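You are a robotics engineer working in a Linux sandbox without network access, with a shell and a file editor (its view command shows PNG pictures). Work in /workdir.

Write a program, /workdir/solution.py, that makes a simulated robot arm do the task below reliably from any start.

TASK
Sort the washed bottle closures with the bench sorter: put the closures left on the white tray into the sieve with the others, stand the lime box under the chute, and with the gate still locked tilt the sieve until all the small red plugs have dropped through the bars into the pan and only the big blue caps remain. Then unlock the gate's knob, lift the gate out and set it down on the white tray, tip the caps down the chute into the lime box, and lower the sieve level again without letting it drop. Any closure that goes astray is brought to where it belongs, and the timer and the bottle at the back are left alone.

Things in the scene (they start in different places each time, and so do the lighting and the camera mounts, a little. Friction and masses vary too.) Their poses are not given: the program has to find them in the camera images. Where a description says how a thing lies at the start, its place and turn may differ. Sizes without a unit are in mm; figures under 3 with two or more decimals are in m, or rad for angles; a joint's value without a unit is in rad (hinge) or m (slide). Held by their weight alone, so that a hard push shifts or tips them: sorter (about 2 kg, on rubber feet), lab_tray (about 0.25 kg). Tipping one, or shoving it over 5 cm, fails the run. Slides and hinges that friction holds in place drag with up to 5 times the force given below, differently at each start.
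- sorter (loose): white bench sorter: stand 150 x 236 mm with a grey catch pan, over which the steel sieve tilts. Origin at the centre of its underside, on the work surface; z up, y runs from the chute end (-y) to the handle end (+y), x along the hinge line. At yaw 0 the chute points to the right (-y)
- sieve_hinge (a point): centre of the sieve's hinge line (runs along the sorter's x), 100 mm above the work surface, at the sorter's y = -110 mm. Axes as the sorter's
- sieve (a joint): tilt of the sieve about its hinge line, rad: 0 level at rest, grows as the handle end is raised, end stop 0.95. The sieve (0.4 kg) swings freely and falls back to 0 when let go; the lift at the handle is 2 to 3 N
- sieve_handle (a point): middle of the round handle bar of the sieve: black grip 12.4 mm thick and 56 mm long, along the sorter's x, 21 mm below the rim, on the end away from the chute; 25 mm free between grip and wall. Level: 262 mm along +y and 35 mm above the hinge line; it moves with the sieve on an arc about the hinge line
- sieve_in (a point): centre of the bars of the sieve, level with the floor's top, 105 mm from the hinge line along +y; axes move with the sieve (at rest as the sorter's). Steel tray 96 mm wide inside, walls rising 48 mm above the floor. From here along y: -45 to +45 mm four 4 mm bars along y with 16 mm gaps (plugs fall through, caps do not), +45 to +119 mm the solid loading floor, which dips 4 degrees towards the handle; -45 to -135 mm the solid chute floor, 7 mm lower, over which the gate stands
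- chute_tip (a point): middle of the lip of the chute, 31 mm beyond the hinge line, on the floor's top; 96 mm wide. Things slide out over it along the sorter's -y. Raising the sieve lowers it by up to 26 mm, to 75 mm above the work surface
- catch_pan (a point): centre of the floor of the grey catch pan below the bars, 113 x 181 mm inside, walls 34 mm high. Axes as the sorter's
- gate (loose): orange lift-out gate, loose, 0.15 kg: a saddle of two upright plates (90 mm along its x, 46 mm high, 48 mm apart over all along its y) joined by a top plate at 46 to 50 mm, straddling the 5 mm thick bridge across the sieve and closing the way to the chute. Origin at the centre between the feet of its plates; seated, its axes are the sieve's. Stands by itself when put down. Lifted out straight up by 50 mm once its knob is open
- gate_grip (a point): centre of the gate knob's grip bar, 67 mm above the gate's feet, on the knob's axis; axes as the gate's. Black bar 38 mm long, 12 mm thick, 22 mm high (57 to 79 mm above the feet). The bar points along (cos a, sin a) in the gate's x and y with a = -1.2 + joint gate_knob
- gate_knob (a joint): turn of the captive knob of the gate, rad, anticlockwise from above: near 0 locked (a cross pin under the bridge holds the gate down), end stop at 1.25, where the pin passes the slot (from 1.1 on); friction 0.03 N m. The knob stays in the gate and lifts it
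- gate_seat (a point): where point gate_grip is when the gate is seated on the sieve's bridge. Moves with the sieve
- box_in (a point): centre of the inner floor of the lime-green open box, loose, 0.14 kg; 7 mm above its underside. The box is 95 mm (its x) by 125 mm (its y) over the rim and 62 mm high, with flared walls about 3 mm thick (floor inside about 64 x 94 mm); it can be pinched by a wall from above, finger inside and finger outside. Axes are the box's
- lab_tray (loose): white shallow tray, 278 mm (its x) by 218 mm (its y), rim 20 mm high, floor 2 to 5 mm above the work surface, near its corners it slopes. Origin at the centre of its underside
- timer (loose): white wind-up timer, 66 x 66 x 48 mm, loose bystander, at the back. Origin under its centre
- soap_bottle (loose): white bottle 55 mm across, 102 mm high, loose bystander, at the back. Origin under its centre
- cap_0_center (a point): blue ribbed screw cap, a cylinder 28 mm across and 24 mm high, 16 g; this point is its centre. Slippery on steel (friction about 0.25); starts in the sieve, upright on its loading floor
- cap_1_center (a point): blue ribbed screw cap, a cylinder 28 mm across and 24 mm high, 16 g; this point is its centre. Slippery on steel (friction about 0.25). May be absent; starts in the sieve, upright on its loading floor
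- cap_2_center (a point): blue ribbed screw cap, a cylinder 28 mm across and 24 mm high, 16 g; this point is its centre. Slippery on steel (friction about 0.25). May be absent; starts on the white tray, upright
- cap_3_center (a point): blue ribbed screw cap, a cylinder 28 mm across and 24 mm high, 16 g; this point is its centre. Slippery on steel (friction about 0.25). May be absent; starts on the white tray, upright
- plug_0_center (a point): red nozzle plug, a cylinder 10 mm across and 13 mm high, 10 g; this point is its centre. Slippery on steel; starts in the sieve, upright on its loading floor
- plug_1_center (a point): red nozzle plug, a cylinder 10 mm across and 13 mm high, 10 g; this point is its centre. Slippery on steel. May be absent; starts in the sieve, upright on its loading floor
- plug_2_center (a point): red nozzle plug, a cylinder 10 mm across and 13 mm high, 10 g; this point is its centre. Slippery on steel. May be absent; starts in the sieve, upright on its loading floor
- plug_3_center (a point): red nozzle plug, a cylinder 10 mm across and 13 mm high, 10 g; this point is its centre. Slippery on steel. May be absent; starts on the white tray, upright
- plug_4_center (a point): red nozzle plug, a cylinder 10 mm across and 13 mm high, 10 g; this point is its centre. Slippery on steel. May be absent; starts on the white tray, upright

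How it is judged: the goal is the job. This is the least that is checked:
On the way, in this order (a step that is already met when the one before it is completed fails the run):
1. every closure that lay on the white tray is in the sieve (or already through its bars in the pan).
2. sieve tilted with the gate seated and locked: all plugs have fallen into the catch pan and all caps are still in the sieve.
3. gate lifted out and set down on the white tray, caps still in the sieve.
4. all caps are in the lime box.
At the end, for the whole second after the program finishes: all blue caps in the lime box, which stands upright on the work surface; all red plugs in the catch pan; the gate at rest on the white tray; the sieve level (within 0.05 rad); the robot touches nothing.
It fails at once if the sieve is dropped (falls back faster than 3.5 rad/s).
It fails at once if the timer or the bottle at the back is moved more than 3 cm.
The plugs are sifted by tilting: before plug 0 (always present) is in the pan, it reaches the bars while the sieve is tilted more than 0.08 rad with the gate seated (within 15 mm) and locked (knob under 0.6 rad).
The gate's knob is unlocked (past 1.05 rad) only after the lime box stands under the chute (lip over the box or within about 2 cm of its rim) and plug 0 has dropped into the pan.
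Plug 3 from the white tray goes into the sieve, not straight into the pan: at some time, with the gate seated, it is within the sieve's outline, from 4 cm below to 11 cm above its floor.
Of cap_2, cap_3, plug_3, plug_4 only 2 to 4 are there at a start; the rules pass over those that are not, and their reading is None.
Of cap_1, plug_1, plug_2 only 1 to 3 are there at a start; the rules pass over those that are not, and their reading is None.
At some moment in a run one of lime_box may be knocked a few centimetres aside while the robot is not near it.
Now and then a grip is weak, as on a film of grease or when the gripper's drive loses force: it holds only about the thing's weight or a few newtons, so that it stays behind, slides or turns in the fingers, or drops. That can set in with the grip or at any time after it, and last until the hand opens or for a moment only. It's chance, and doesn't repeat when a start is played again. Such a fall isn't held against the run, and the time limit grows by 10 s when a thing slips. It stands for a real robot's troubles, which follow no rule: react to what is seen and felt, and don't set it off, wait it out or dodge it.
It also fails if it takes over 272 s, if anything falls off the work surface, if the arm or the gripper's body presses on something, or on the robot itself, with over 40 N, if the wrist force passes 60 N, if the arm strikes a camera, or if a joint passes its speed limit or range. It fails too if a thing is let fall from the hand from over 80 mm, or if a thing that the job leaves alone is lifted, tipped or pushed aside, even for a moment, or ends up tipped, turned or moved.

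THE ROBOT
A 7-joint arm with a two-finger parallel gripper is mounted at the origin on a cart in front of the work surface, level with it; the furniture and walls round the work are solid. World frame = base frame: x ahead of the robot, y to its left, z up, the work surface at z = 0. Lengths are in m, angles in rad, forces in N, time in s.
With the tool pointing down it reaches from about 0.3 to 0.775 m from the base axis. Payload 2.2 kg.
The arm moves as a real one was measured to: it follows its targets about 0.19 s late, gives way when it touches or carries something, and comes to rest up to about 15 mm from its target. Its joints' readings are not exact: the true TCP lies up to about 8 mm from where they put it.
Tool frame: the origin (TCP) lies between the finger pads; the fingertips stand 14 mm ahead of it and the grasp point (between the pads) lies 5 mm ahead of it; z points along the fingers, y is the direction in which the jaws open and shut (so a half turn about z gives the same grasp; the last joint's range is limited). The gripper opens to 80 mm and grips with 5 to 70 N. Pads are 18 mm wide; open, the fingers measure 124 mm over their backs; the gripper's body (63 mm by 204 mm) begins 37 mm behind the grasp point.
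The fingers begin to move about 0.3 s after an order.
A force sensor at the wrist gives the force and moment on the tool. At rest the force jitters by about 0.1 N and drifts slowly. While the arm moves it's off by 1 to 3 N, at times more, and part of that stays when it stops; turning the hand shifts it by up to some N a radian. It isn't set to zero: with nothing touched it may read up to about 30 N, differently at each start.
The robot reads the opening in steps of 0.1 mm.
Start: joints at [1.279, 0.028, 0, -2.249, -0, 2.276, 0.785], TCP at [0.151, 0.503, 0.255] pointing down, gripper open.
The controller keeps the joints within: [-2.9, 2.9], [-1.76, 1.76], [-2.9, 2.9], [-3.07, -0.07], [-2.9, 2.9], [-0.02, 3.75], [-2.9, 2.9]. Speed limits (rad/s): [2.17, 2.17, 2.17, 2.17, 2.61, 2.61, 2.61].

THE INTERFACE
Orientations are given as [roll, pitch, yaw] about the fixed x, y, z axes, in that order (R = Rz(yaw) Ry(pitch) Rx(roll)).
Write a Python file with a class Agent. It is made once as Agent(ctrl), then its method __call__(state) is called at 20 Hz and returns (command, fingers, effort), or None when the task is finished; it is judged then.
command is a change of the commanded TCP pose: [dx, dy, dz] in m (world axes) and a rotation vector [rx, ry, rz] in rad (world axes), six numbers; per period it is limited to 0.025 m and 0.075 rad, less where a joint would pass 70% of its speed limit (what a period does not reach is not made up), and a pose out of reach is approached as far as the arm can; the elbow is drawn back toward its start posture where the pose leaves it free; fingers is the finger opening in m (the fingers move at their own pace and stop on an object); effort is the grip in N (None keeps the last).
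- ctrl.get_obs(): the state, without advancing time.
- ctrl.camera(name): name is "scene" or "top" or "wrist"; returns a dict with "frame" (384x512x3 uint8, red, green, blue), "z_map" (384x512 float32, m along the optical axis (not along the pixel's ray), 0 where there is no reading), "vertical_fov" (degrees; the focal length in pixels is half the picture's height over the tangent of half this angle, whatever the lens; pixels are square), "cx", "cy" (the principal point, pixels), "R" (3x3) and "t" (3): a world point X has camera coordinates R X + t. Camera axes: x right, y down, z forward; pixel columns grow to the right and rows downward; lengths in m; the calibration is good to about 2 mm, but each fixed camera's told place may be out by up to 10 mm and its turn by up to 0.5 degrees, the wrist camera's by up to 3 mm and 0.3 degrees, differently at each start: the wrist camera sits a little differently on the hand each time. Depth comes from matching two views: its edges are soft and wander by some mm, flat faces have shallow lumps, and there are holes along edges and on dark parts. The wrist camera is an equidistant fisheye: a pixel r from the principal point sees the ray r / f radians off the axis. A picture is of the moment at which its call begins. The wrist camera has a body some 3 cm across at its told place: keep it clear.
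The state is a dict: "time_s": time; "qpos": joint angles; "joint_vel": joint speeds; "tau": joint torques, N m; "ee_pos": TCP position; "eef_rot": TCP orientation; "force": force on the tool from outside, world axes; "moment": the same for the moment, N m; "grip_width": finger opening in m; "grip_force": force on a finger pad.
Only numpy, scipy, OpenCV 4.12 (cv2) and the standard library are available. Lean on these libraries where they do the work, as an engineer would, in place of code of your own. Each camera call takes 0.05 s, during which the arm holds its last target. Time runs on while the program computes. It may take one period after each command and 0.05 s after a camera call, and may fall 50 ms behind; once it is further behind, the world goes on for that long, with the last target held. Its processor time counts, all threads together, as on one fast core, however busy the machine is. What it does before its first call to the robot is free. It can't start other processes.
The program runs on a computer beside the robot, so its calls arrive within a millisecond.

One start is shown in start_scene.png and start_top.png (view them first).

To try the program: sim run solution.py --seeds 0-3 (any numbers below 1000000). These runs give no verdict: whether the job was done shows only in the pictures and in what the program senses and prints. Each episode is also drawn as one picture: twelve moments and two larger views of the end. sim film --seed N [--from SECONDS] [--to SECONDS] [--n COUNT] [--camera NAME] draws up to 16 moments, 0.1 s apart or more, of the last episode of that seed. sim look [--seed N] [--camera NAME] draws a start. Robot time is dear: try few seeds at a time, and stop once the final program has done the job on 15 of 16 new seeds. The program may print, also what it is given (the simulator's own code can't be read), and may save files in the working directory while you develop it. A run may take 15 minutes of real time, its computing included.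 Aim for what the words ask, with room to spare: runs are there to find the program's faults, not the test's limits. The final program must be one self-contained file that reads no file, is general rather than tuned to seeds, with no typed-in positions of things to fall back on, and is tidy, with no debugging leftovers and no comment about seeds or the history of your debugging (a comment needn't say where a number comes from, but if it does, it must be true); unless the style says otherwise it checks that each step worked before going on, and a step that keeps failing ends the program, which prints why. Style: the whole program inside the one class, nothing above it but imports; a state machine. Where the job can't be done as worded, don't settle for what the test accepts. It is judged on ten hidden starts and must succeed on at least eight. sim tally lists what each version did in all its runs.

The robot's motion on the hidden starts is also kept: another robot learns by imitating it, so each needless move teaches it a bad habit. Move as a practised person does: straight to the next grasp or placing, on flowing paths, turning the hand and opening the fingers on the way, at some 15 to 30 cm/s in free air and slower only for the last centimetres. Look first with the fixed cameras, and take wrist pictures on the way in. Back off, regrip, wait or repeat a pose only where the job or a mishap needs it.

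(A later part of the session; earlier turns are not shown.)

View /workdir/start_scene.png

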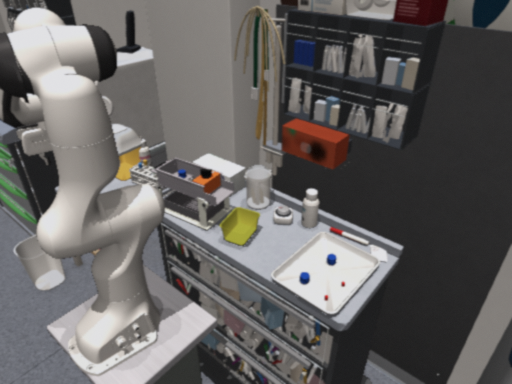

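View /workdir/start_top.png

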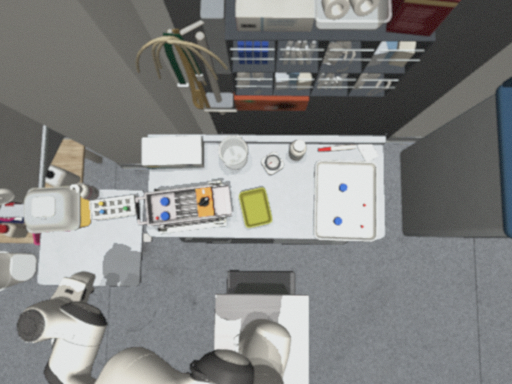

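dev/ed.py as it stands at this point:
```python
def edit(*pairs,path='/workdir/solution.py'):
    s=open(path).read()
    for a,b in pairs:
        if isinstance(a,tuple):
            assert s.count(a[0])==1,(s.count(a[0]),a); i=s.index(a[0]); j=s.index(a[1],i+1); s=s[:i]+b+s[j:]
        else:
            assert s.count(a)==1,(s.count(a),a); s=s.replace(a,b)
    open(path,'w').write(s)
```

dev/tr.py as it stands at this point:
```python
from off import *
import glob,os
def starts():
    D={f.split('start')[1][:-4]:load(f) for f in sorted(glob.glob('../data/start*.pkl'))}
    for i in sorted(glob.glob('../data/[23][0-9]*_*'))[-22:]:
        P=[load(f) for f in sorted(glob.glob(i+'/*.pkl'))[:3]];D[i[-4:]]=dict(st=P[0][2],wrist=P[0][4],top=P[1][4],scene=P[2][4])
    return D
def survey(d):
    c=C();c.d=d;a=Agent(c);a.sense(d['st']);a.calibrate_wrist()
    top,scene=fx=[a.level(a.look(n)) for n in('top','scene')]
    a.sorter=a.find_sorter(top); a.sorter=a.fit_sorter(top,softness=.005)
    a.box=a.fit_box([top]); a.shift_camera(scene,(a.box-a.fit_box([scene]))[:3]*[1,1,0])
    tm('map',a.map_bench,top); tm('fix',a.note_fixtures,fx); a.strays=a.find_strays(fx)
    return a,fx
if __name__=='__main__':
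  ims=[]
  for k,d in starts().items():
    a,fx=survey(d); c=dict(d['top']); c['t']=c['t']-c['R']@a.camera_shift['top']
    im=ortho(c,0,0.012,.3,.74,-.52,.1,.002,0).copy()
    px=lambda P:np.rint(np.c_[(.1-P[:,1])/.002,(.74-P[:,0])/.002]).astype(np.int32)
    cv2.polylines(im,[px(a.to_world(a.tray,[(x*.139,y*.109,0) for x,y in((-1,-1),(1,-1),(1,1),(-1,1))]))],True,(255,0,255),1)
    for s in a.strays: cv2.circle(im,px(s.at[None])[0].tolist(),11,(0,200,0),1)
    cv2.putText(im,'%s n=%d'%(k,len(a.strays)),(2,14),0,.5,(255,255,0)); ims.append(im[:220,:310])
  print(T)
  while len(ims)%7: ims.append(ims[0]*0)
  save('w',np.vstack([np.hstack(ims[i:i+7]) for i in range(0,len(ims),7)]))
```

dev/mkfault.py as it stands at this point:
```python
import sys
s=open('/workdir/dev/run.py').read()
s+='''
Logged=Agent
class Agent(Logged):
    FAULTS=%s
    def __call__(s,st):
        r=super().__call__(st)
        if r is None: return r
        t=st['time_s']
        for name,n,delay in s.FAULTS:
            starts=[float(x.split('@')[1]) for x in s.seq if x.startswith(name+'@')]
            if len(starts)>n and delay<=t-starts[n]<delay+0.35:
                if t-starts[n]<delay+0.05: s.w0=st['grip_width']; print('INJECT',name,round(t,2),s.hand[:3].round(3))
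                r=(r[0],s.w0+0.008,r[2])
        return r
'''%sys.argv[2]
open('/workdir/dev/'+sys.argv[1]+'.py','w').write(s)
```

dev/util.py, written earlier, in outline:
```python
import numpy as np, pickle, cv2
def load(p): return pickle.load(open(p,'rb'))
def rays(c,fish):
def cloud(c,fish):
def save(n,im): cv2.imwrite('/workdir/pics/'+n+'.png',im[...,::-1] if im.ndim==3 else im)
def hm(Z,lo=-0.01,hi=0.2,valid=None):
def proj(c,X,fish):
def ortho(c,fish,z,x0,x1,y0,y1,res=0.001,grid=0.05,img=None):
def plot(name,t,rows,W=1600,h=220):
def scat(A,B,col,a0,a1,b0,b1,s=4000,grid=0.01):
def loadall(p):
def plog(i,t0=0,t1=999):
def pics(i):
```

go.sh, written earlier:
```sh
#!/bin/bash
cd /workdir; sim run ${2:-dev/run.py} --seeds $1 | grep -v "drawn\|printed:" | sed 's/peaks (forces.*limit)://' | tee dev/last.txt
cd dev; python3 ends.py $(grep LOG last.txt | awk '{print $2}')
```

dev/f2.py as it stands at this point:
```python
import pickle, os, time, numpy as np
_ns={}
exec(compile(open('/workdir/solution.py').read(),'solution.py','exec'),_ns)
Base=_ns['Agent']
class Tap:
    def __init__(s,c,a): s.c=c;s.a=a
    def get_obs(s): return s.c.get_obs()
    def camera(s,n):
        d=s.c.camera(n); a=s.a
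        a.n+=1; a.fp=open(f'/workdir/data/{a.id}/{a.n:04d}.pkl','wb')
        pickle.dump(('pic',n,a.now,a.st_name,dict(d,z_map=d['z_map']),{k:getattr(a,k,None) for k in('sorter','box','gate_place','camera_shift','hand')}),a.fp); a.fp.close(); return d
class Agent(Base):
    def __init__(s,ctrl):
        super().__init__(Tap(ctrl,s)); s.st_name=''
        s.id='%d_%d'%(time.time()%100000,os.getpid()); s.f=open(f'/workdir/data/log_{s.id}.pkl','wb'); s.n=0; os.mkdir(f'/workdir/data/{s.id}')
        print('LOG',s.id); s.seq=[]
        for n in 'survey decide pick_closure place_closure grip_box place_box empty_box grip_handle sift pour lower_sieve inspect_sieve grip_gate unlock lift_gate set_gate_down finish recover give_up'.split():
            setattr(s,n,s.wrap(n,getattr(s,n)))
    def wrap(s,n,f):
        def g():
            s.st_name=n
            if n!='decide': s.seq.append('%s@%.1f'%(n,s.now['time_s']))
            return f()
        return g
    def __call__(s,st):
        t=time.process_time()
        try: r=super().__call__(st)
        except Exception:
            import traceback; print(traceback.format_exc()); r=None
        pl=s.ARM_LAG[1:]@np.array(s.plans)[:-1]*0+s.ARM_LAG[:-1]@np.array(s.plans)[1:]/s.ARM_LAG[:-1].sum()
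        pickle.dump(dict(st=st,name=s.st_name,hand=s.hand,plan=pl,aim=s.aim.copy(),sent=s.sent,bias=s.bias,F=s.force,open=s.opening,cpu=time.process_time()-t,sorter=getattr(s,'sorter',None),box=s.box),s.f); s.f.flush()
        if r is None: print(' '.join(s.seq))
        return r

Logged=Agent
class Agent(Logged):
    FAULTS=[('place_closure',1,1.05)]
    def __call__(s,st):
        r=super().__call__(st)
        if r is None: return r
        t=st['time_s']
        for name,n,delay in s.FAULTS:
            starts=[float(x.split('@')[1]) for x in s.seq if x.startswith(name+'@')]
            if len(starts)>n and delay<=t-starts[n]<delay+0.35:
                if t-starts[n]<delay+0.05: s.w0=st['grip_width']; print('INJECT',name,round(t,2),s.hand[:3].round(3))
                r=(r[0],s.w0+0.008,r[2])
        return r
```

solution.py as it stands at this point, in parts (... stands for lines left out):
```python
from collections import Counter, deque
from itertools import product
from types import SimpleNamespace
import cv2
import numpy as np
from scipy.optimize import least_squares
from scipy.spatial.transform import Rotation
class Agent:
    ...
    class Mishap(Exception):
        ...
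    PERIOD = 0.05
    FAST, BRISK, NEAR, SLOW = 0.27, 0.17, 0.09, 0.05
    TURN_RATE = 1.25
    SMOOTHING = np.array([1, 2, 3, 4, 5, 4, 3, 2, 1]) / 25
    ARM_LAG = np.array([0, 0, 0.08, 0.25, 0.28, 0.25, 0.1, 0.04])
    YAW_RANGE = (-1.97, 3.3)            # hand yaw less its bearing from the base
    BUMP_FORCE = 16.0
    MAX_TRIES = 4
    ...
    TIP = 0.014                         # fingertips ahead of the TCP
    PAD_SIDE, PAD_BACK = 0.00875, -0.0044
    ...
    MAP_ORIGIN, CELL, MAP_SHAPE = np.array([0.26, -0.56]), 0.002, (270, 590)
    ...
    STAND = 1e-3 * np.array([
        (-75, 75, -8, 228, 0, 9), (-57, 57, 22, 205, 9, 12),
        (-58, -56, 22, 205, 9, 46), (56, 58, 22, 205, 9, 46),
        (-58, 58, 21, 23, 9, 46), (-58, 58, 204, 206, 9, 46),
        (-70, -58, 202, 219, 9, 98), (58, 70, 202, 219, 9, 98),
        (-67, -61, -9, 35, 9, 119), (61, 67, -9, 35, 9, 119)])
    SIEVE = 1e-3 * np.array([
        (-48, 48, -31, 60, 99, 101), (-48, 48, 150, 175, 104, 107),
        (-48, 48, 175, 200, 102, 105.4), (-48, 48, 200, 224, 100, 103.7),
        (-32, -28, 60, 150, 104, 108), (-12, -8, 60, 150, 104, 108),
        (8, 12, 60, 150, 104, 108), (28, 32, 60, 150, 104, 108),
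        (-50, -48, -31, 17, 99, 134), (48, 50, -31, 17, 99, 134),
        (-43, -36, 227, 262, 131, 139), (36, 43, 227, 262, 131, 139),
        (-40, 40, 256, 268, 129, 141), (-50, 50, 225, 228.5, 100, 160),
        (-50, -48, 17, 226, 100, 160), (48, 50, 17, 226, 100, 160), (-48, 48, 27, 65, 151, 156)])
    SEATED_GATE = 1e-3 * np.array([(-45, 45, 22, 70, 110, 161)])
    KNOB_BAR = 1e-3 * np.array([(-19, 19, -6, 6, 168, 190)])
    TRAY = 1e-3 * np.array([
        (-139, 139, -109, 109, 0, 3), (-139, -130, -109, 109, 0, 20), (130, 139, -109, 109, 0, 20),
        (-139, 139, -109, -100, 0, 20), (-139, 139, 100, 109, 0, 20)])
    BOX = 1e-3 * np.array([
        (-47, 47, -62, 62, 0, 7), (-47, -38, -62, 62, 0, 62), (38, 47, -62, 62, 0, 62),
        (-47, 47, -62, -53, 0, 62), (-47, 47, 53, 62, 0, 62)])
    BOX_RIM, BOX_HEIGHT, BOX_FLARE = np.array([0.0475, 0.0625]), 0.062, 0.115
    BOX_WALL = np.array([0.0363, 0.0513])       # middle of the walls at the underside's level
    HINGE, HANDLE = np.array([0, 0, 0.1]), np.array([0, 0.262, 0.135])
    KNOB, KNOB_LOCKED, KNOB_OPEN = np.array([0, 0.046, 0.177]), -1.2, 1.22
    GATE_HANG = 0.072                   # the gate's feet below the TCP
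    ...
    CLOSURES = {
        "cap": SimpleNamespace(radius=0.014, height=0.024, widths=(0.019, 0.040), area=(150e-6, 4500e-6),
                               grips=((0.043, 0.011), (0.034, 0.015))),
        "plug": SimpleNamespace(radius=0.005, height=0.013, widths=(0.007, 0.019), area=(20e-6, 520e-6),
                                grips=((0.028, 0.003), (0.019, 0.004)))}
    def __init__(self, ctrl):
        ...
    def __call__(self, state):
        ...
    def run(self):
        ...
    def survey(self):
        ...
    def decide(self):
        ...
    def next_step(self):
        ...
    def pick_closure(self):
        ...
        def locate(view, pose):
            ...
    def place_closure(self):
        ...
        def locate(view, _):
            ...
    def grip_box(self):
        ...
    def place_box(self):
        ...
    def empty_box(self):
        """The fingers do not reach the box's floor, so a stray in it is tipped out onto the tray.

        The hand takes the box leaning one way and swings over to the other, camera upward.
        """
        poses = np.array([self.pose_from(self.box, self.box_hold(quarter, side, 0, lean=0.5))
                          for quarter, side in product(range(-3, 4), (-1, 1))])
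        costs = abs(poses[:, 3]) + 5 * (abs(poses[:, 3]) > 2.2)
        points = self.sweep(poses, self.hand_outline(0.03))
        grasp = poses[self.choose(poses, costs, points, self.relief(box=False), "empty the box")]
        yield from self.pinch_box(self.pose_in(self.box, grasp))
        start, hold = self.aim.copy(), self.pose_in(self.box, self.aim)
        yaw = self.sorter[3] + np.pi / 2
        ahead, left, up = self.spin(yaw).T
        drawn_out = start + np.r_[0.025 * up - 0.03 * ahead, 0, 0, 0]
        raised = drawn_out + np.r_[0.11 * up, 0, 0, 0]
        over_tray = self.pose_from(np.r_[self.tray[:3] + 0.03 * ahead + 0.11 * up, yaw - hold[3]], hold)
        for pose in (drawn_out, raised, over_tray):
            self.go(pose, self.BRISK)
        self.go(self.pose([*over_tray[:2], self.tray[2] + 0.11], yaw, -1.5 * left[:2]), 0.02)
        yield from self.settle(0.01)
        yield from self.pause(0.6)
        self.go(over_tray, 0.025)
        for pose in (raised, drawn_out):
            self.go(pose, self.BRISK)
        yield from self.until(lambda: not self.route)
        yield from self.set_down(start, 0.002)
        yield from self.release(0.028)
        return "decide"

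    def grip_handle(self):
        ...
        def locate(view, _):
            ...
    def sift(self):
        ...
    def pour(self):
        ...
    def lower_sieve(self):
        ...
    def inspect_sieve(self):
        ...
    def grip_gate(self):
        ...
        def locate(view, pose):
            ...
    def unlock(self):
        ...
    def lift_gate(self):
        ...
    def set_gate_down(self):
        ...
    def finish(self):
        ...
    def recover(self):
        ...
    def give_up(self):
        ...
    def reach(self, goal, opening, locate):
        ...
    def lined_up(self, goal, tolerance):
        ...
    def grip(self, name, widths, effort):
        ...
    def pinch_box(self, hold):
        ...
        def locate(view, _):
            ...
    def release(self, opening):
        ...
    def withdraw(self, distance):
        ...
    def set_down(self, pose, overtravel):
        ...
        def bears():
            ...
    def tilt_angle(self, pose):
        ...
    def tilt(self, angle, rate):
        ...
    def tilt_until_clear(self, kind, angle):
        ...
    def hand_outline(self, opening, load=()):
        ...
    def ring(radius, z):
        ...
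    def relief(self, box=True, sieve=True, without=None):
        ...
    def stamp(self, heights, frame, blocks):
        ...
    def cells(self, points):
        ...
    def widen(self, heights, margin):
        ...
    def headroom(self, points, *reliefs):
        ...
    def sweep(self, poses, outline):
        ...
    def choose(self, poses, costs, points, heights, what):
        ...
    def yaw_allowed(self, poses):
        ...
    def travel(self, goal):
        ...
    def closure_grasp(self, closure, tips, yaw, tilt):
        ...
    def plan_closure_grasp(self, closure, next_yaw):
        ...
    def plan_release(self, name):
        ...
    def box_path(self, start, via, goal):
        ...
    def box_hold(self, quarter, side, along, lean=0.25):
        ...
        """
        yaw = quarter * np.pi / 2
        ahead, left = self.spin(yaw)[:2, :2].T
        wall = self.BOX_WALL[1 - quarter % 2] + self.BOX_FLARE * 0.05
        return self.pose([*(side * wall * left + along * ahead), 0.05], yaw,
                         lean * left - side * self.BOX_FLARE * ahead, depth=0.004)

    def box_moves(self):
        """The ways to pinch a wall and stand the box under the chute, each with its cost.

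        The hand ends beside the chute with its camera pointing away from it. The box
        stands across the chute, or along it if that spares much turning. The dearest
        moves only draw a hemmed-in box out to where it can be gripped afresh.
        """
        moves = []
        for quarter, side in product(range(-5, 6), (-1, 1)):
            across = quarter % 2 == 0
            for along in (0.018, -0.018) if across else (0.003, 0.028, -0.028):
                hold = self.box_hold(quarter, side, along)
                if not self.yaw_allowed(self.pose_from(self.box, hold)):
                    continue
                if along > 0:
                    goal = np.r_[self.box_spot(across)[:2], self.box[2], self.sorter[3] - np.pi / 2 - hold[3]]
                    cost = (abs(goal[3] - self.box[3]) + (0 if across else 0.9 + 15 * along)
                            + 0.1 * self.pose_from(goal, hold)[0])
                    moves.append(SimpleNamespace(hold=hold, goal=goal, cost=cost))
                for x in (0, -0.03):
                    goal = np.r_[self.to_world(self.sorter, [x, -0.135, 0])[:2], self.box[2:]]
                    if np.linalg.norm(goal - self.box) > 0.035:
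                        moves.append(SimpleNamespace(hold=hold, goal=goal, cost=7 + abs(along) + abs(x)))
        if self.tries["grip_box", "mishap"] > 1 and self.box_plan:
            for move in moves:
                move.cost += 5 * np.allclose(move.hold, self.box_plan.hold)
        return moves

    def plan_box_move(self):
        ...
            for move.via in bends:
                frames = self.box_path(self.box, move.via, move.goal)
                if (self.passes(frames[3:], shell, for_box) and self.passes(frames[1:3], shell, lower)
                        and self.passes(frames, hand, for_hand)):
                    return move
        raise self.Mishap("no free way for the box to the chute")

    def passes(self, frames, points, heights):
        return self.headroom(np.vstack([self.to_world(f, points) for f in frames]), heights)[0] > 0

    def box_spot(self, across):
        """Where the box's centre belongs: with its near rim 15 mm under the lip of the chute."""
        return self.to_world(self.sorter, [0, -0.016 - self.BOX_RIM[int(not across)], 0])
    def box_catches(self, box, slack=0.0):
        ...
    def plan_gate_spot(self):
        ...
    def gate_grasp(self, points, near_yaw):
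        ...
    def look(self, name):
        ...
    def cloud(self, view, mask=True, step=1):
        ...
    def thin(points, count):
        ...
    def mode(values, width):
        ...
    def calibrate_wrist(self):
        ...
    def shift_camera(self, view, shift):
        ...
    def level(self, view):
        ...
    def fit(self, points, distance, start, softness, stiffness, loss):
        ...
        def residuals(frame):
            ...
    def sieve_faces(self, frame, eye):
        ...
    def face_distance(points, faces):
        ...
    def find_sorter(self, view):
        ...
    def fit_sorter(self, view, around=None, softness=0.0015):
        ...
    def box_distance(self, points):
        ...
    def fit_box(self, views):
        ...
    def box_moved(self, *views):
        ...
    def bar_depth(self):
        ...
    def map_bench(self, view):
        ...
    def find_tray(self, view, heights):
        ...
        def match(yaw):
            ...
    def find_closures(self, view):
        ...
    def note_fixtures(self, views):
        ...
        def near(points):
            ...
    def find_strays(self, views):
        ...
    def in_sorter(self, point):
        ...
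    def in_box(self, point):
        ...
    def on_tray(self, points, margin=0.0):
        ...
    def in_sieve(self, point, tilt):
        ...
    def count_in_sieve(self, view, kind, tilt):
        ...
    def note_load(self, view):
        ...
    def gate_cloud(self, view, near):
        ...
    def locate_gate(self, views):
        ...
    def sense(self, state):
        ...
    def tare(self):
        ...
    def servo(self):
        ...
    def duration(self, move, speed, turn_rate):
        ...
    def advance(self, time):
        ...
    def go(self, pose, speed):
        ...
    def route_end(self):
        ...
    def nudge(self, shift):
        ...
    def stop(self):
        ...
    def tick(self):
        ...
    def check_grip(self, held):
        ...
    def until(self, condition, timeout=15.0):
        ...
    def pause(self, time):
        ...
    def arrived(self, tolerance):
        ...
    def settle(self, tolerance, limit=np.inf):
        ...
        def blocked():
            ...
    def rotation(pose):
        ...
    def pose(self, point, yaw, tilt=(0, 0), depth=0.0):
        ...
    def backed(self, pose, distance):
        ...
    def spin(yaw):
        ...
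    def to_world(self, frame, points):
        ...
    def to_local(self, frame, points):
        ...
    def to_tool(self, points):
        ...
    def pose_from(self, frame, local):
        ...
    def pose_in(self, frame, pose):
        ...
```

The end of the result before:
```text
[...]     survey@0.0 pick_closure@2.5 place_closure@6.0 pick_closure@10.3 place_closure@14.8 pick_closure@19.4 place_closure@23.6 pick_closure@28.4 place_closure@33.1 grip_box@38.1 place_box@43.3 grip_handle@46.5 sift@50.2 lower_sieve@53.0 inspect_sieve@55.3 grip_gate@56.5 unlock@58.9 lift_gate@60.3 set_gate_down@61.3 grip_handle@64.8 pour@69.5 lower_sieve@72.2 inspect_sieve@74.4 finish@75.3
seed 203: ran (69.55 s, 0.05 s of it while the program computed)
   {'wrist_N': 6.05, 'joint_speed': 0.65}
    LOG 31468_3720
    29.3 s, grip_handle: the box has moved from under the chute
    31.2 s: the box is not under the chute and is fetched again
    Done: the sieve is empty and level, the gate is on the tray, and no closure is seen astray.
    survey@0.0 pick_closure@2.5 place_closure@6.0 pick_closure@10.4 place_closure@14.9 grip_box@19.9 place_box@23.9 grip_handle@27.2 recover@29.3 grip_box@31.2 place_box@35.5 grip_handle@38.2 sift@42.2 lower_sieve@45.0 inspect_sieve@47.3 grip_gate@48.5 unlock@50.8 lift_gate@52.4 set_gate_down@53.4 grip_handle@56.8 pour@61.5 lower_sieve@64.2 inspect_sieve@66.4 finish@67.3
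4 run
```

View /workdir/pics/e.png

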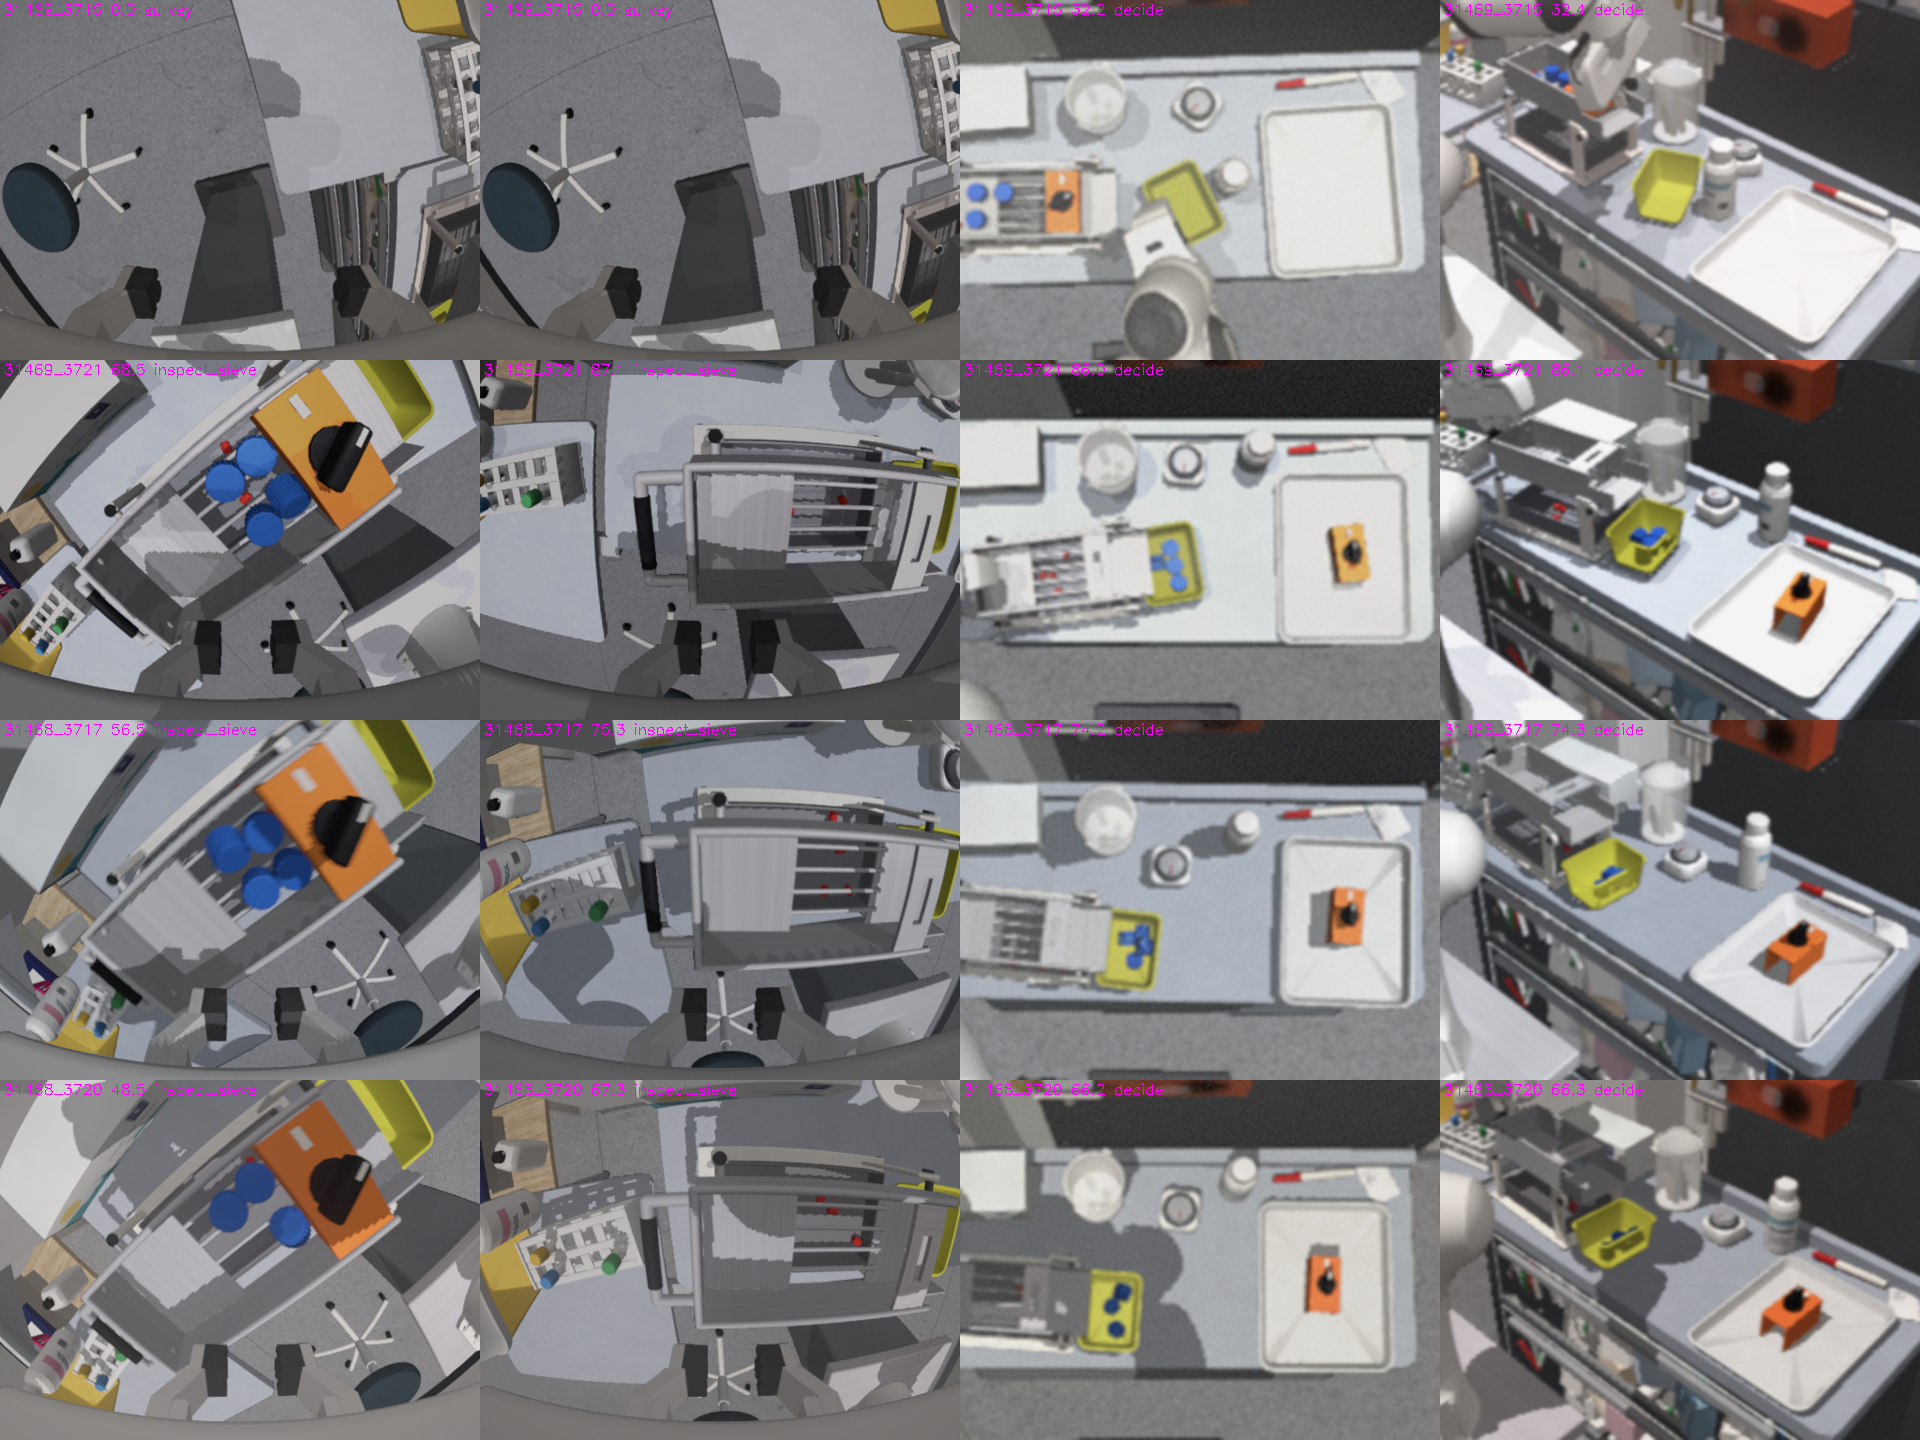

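```bash
cd /workdir/dev; python3 - <<'E'
from ed import edit
edit(
(("    def box_moves(self):","    def passes(self"),'''    def moves_to_chute(self, box):
        """The ways to pinch a wall and stand the box under the chute, each with its cost.

        The hand ends beside the chute with its camera pointing away from it. The box
        stands across the chute, or along it if that spares much turning.
        """
        for quarter, side in product(range(-5, 6), (-1, 1)):
            across = quarter % 2 == 0
            for along in (0.018,) if across else (0.003, 0.028):
                hold = self.box_hold(quarter, side, along)
                goal = np.r_[self.box_spot(across)[:2], box[2], self.sorter[3] - np.pi / 2 - hold[3]]
                cost = (abs(goal[3] - box[3]) + (0 if across else 0.9 + 15 * along)
                        + 0.1 * self.pose_from(goal, hold)[0])
                yield SimpleNamespace(hold=hold, goal=goal, cost=cost)

    def moves_to(self, goal):
        """The ways to pinch a wall and stand the box at `goal`."""
        for quarter, side, along in product(range(-5, 6), (-1, 1), (0, -0.02, 0.02)):
            hold = self.box_hold(quarter, side, along)
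            yield SimpleNamespace(hold=hold, goal=goal, cost=0.3 * abs(self.box[3] + hold[3]) + 10 * abs(along))

    def plan_box_move(self):
        """A free move to the chute or, for a hemmed-in box, to a stop from which there is one."""
        upper, lower = self.relief(box=False), self.relief(box=False, sieve=False)
        rooms = [SimpleNamespace(hand=self.widen(upper, margin), box=self.widen(lower, margin),
                                 bare=lower, price=price)
                 for margin, price in ((0.012, 0), (0.008, 0.5), (0.004, 3), (0.002, 9))]
        askew = (self.box[3] - self.sorter[3] + np.pi / 4) % (np.pi / 2) - np.pi / 4
        stops = [np.r_[self.to_world(self.sorter, [x, y, 0])[:2], self.box[2], self.box[3] - turn]
                 for turn in (askew, 0) for y in (-0.09, -0.11, -0.135) for x in (0, -0.03)]
        for allowed in (rooms[:2], rooms):
            if move := self.free_move(self.box, self.moves_to_chute(self.box), allowed):
                return move
            for stop in stops:
                if self.free_move(stop, self.moves_to_chute(stop), allowed):
                    if move := self.free_move(self.box, self.moves_to(stop), allowed):
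                        return move
        raise self.Mishap("no free way for the box to the chute")

    def free_move(self, box, moves, rooms):
        """The cheapest of `moves` that has a free path for both box and hand, if any."""
        shell = np.array([(x * half[0], y * half[1], z) for z in (0, 0.025, self.BOX_HEIGHT)
                          for half in [self.BOX_WALL + 0.002 + self.BOX_FLARE * z]
                          for x, y in product(np.linspace(-1, 1, 9), repeat=2)
                          if max(abs(x), abs(y)) == 1 and abs(x * y) < 1])
        bends = [(self.spin(self.sorter[3]) @ [x, y, 0])[:2] for x, y in (
            (0, 0), (0, -0.02), (-0.02, -0.02), (0.02, -0.02), (-0.02, 0), (0, -0.04),
            (-0.04, -0.02), (-0.04, -0.05), (-0.06, -0.03))]
        outline = self.hand_outline(0.03)
        moves = [move for move in moves if self.yaw_allowed(self.pose_from(box, move.hold))]
        if self.box_plan and self.tries["grip_box", "mishap"] > 1:
            for move in moves:
                move.cost += 5 * np.allclose(move.hold, self.box_plan.hold)
        for move, room in sorted(product(moves, rooms), key=lambda pair: pair[0].cost + pair[1].price):
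            hand = self.sweep(move.hold[None], outline)[0]
            if not self.passes([box, move.goal], hand, room.hand):
                continue
            for move.via in bends:
                frames = self.box_path(box, move.via, move.goal)
                if (self.passes(frames[3:], shell, room.box) and self.passes(frames[1:3], shell, room.bare)
                        and self.passes(frames, hand, room.hand)):
                    return move
        return None

'''))
E
cat > mc2.py <<'E'
from tr import *
import collections
rng=np.random.default_rng(1);cnt=collections.Counter();bad=[];ts=[]
sh=np.array([(x*.044,y*.059,.04) for x in np.linspace(-1,1,11) for y in np.linspace(-1,1,11)]+[(x*.037,y*.052,.004) for x in np.linspace(-1,1,11) for y in np.linspace(-1,1,11)])
def kind(a,n=0):
    t=time.process_time()
    try: m=a.plan_box_move()
    except a.Mishap: return 'fail'
    ts.append(time.process_time()-t)
    if not a.box_catches(m.goal):
        if n>2: return 'fail loop'
        b=a.box;a.box=m.goal+np.r_[rng.normal(0,.003,2),0,rng.normal(0,.03)]; r='two+'+kind(a,n+1); a.box=b; return r
    return 'across' if abs(np.sin(m.goal[3]-a.sorter[3]))>.7 else 'along'
for k,d in list(starts().items())[:32]:
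    a,fx=survey(d);a.strays=[];print(k,kind(a),end='; ');low=a.widen(a.relief(box=False,sieve=False),.004)
    for mode in('start','knock'):
      n=0
      for _ in range(2000):
        if n>=(40 if k in('34','30') else 10): break
        if mode=='start': a.box=np.r_[rng.uniform(.41,.54),rng.uniform(-.11,.04),a.sorter[2],rng.uniform(-1.57,1.57)]
        else:
            ac=rng.random()<.7;an=rng.uniform(0,6.28);a.box=np.r_[a.box_spot(ac)+rng.uniform(.025,.05)*np.r_[np.cos(an),np.sin(an),0],a.sorter[3]+ac*np.pi/2+rng.uniform(-.2,.2)]
        if not a.passes([a.box],sh,low): continue
        n+=1;r=kind(a);cnt[k if k in('34','30') else '',mode,r]+=1
        if 'fail' in r: bad.append(cv2.resize(hm(a.relief())[::-1,::-1][40:240,170:420],None,fx=1.5,fy=1.5))
print();[print(c) for c in sorted(cnt.items())];print(np.percentile(ts,[50,95,100]))
bad=bad[::max(1,len(bad)//15)][:15]
if bad:
    while len(bad)%5: bad.append(bad[0]*0)
    save('H',np.vstack([np.hstack(bad[i:i+5]) for i in range(0,len(bad),5)]))
E
OPENBLAS_NUM_THREADS=1 python3 mc2.py; python3 --version
```

View /workdir/pics/H.png

```text
0 across; 1 across; 2 across; 20 along; 203 across; 21 across; 22 across; 23 across; 24 across; 25 along; 26 across; 27 across; 28 across; 29 across; 3 along; 30 across; 31 across; 32 across; 33 across; 34 two+across; 35 across; 36 across; 37 across; 38 along; 39 along; 4 across; 40 across; 41 across; 42 along; 5 across; 6 across; 7 across; 
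(('', 'knock', 'across'), 213)
(('', 'knock', 'along'), 86)
(('', 'knock', 'two+across'), 1)
(('', 'start', 'across'), 174)
(('', 'start', 'along'), 124)
(('', 'start', 'two+across'), 2)
(('30', 'knock', 'across'), 23)
(('30', 'knock', 'along'), 17)
(('30', 'start', 'across'), 19)
(('30', 'start', 'along'), 21)
(('34', 'knock', 'across'), 33)
(('34', 'knock', 'along'), 6)
(('34', 'knock', 'two+across'), 1)
(('34', 'start', 'across'), 10)
(('34', 'start', 'along'), 9)
(('34', 'start', 'fail'), 5)
(('34', 'start', 'two+across'), 11)
(('34', 'start', 'two+along'), 3)
(('34', 'start', 'two+two+across'), 2)
[0.0093 0.0102 0.2495]
Python 3.13.15
```

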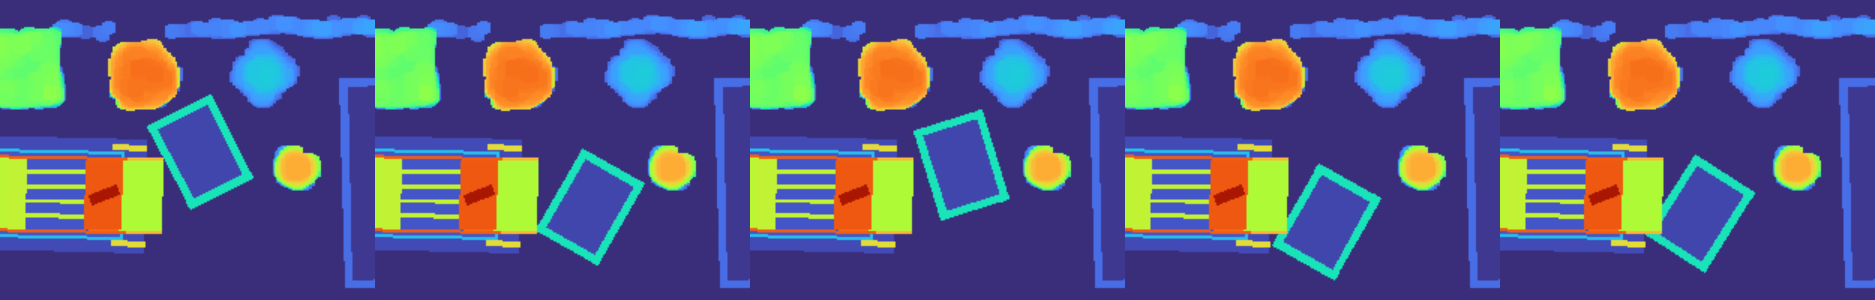

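```bash
cd /workdir/dev; ./go.sh 34; cd ..; sim film --seed 34 --from 21 --to 33 --n 12 --camera scene; sim tally | tail -4
```

View /workdir/pics/e.png

```text
seed 34: ran (63.82 s, 0.07 s of it while the program computed)
   {'wrist_N': 6.96, 'joint_speed': 0.48}
    LOG 31880_3849
    27.4 s: the box is not under the chute and is fetched again
    Done: the sieve is empty and level, the gate is on the tray, and no closure is seen astray.
    survey@0.0 pick_closure@2.6 place_closure@6.2 pick_closure@10.8 place_closure@15.3 grip_box@20.2 place_box@24.8 grip_box@27.4 place_box@30.0 grip_handle@32.6 sift@36.5 lower_sieve@39.3 inspect_sieve@41.6 grip_gate@42.8 unlock@45.2 lift_gate@46.6 set_gate_down@47.6 grip_handle@51.2 pour@55.8 lower_sieve@58.5 inspect_sieve@60.7 finish@61.6
1 run
picture: /workdir/pics/part_3_34.png
version 15, dev/run.py: 8 runs, on seeds 13,24,30,34,101,203; peak wrist force 8 N, highest fall 141 mm, largest shift of a thing to be left alone 0 mm
version 16, solution.py: 4 runs, on seeds 200-203; peak wrist force 8 N, highest fall 133 mm, largest shift of a thing to be left alone 0 mm
version 17, dev/cap.py: 24 runs, on seeds 20-42,203; peak wrist force 0 N, highest fall 0 mm, largest shift of a thing to be left alone 0 mm
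The program as it stands hasn't run.
```

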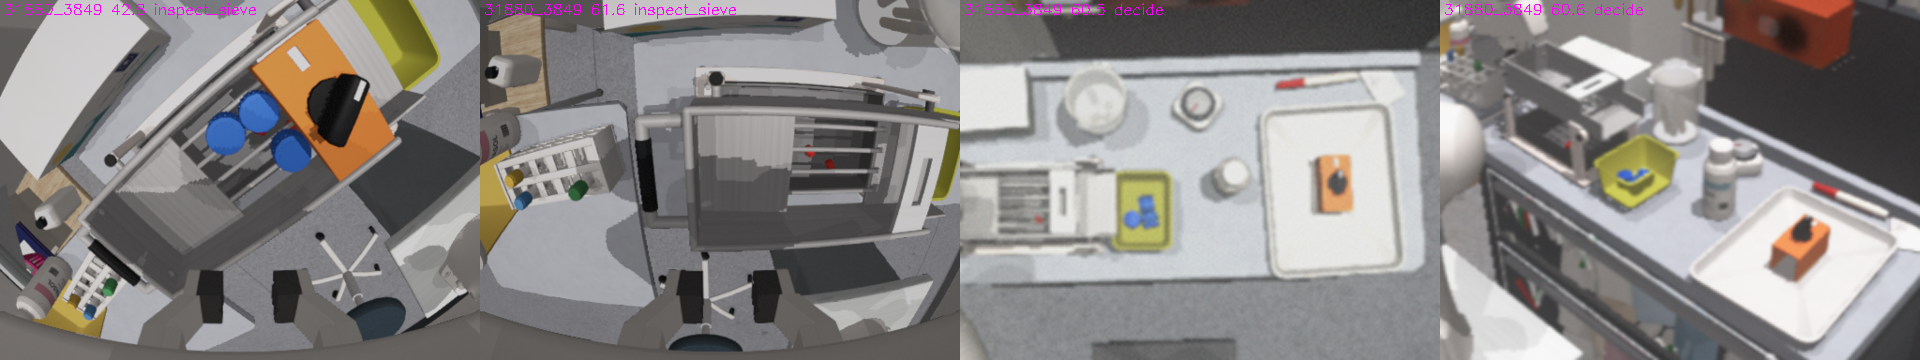

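```bash
cd /workdir/dev; python3 - <<'E'
from ed import edit
edit(
("raised = drawn_out + np.r_[0.11 * up, 0, 0, 0]","raised = drawn_out + np.r_[0.14 * up, 0, 0, 0]"),
("0.03 * ahead + 0.11 * up, yaw","0.03 * ahead + 0.16 * up, yaw"),
("-1.5 * left[:2]), 0.02)","-1.5 * left[:2]), 0.04)"),
("self.go(over_tray, 0.025)","self.go(over_tray, self.SLOW)"))
E
python3 mkfault.py f2 "[('place_closure',1,1.05)]"; ./go.sh 17 dev/f2.py; awk 'length>112' ../solution.py
```

View /workdir/pics/e.png

```text
seed 17: ran (86.07 s, 0.07 s of it while the program computed)
   {'wrist_N': 6.32, 'joint_speed': 0.48}
    LOG 32112_3921
    INJECT place_closure 15.17 [ 0.469 -0.224  0.113]
    16.0 s, place_closure: the plug slipped out of the fingers
    46.4 s, place_box: the grip on the box is weak
    50.2 s: the box is not under the chute and is fetched again
    Done: the sieve is empty and level, the gate is on the tray, and no closure is seen astray.
    survey@0.0 pick_closure@2.7 place_closure@5.8 pick_closure@9.9 place_closure@14.1 recover@16.0 empty_box@17.5 pick_closure@34.6 place_closure@37.7 grip_box@42.3 place_box@46.1 recover@46.4 grip_box@50.2 place_box@52.5 grip_handle@55.3 sift@59.2 lower_sieve@62.0 inspect_sieve@64.3 grip_gate@65.5 unlock@67.9 lift_gate@69.4 set_gate_down@70.4 grip_handle@73.7 pour@78.1 lower_sieve@80.7 inspect_sieve@83.0 finish@83.9
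1 run
```

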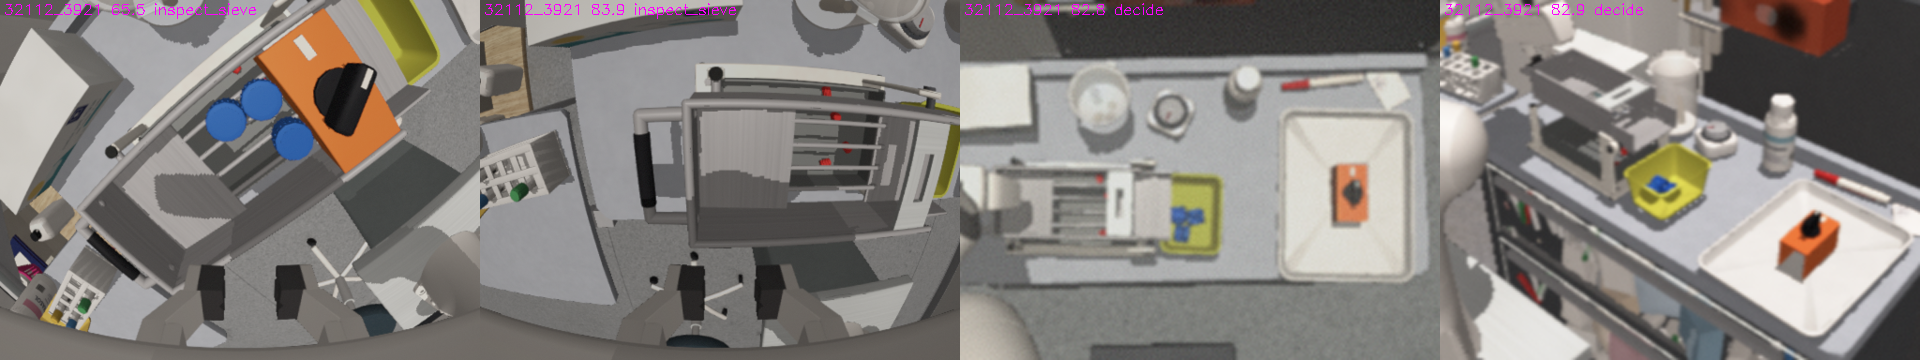

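```bash
cd /workdir; sim film --seed 17 --from 26 --to 29 --n 16 --camera scene; cd dev; python3 -c "
from util import *
sheet('32112_3921',17,18,('scene','top'),1,8); import shutil; a=cv2.imread('/workdir/pics/w.png')
sheet('32112_3921',34,43,('scene','top'),1,8); cv2.imwrite('/workdir/pics/w.png',np.vstack([a,cv2.imread('/workdir/pics/w.png')]))"; ls -t ../pics | head -3
```

View /workdir/pics/w.png

View /workdir/pics/part_4_17.png

```text
picture: /workdir/pics/part_4_17.png
w.png
part_4_17.png
e.png
```

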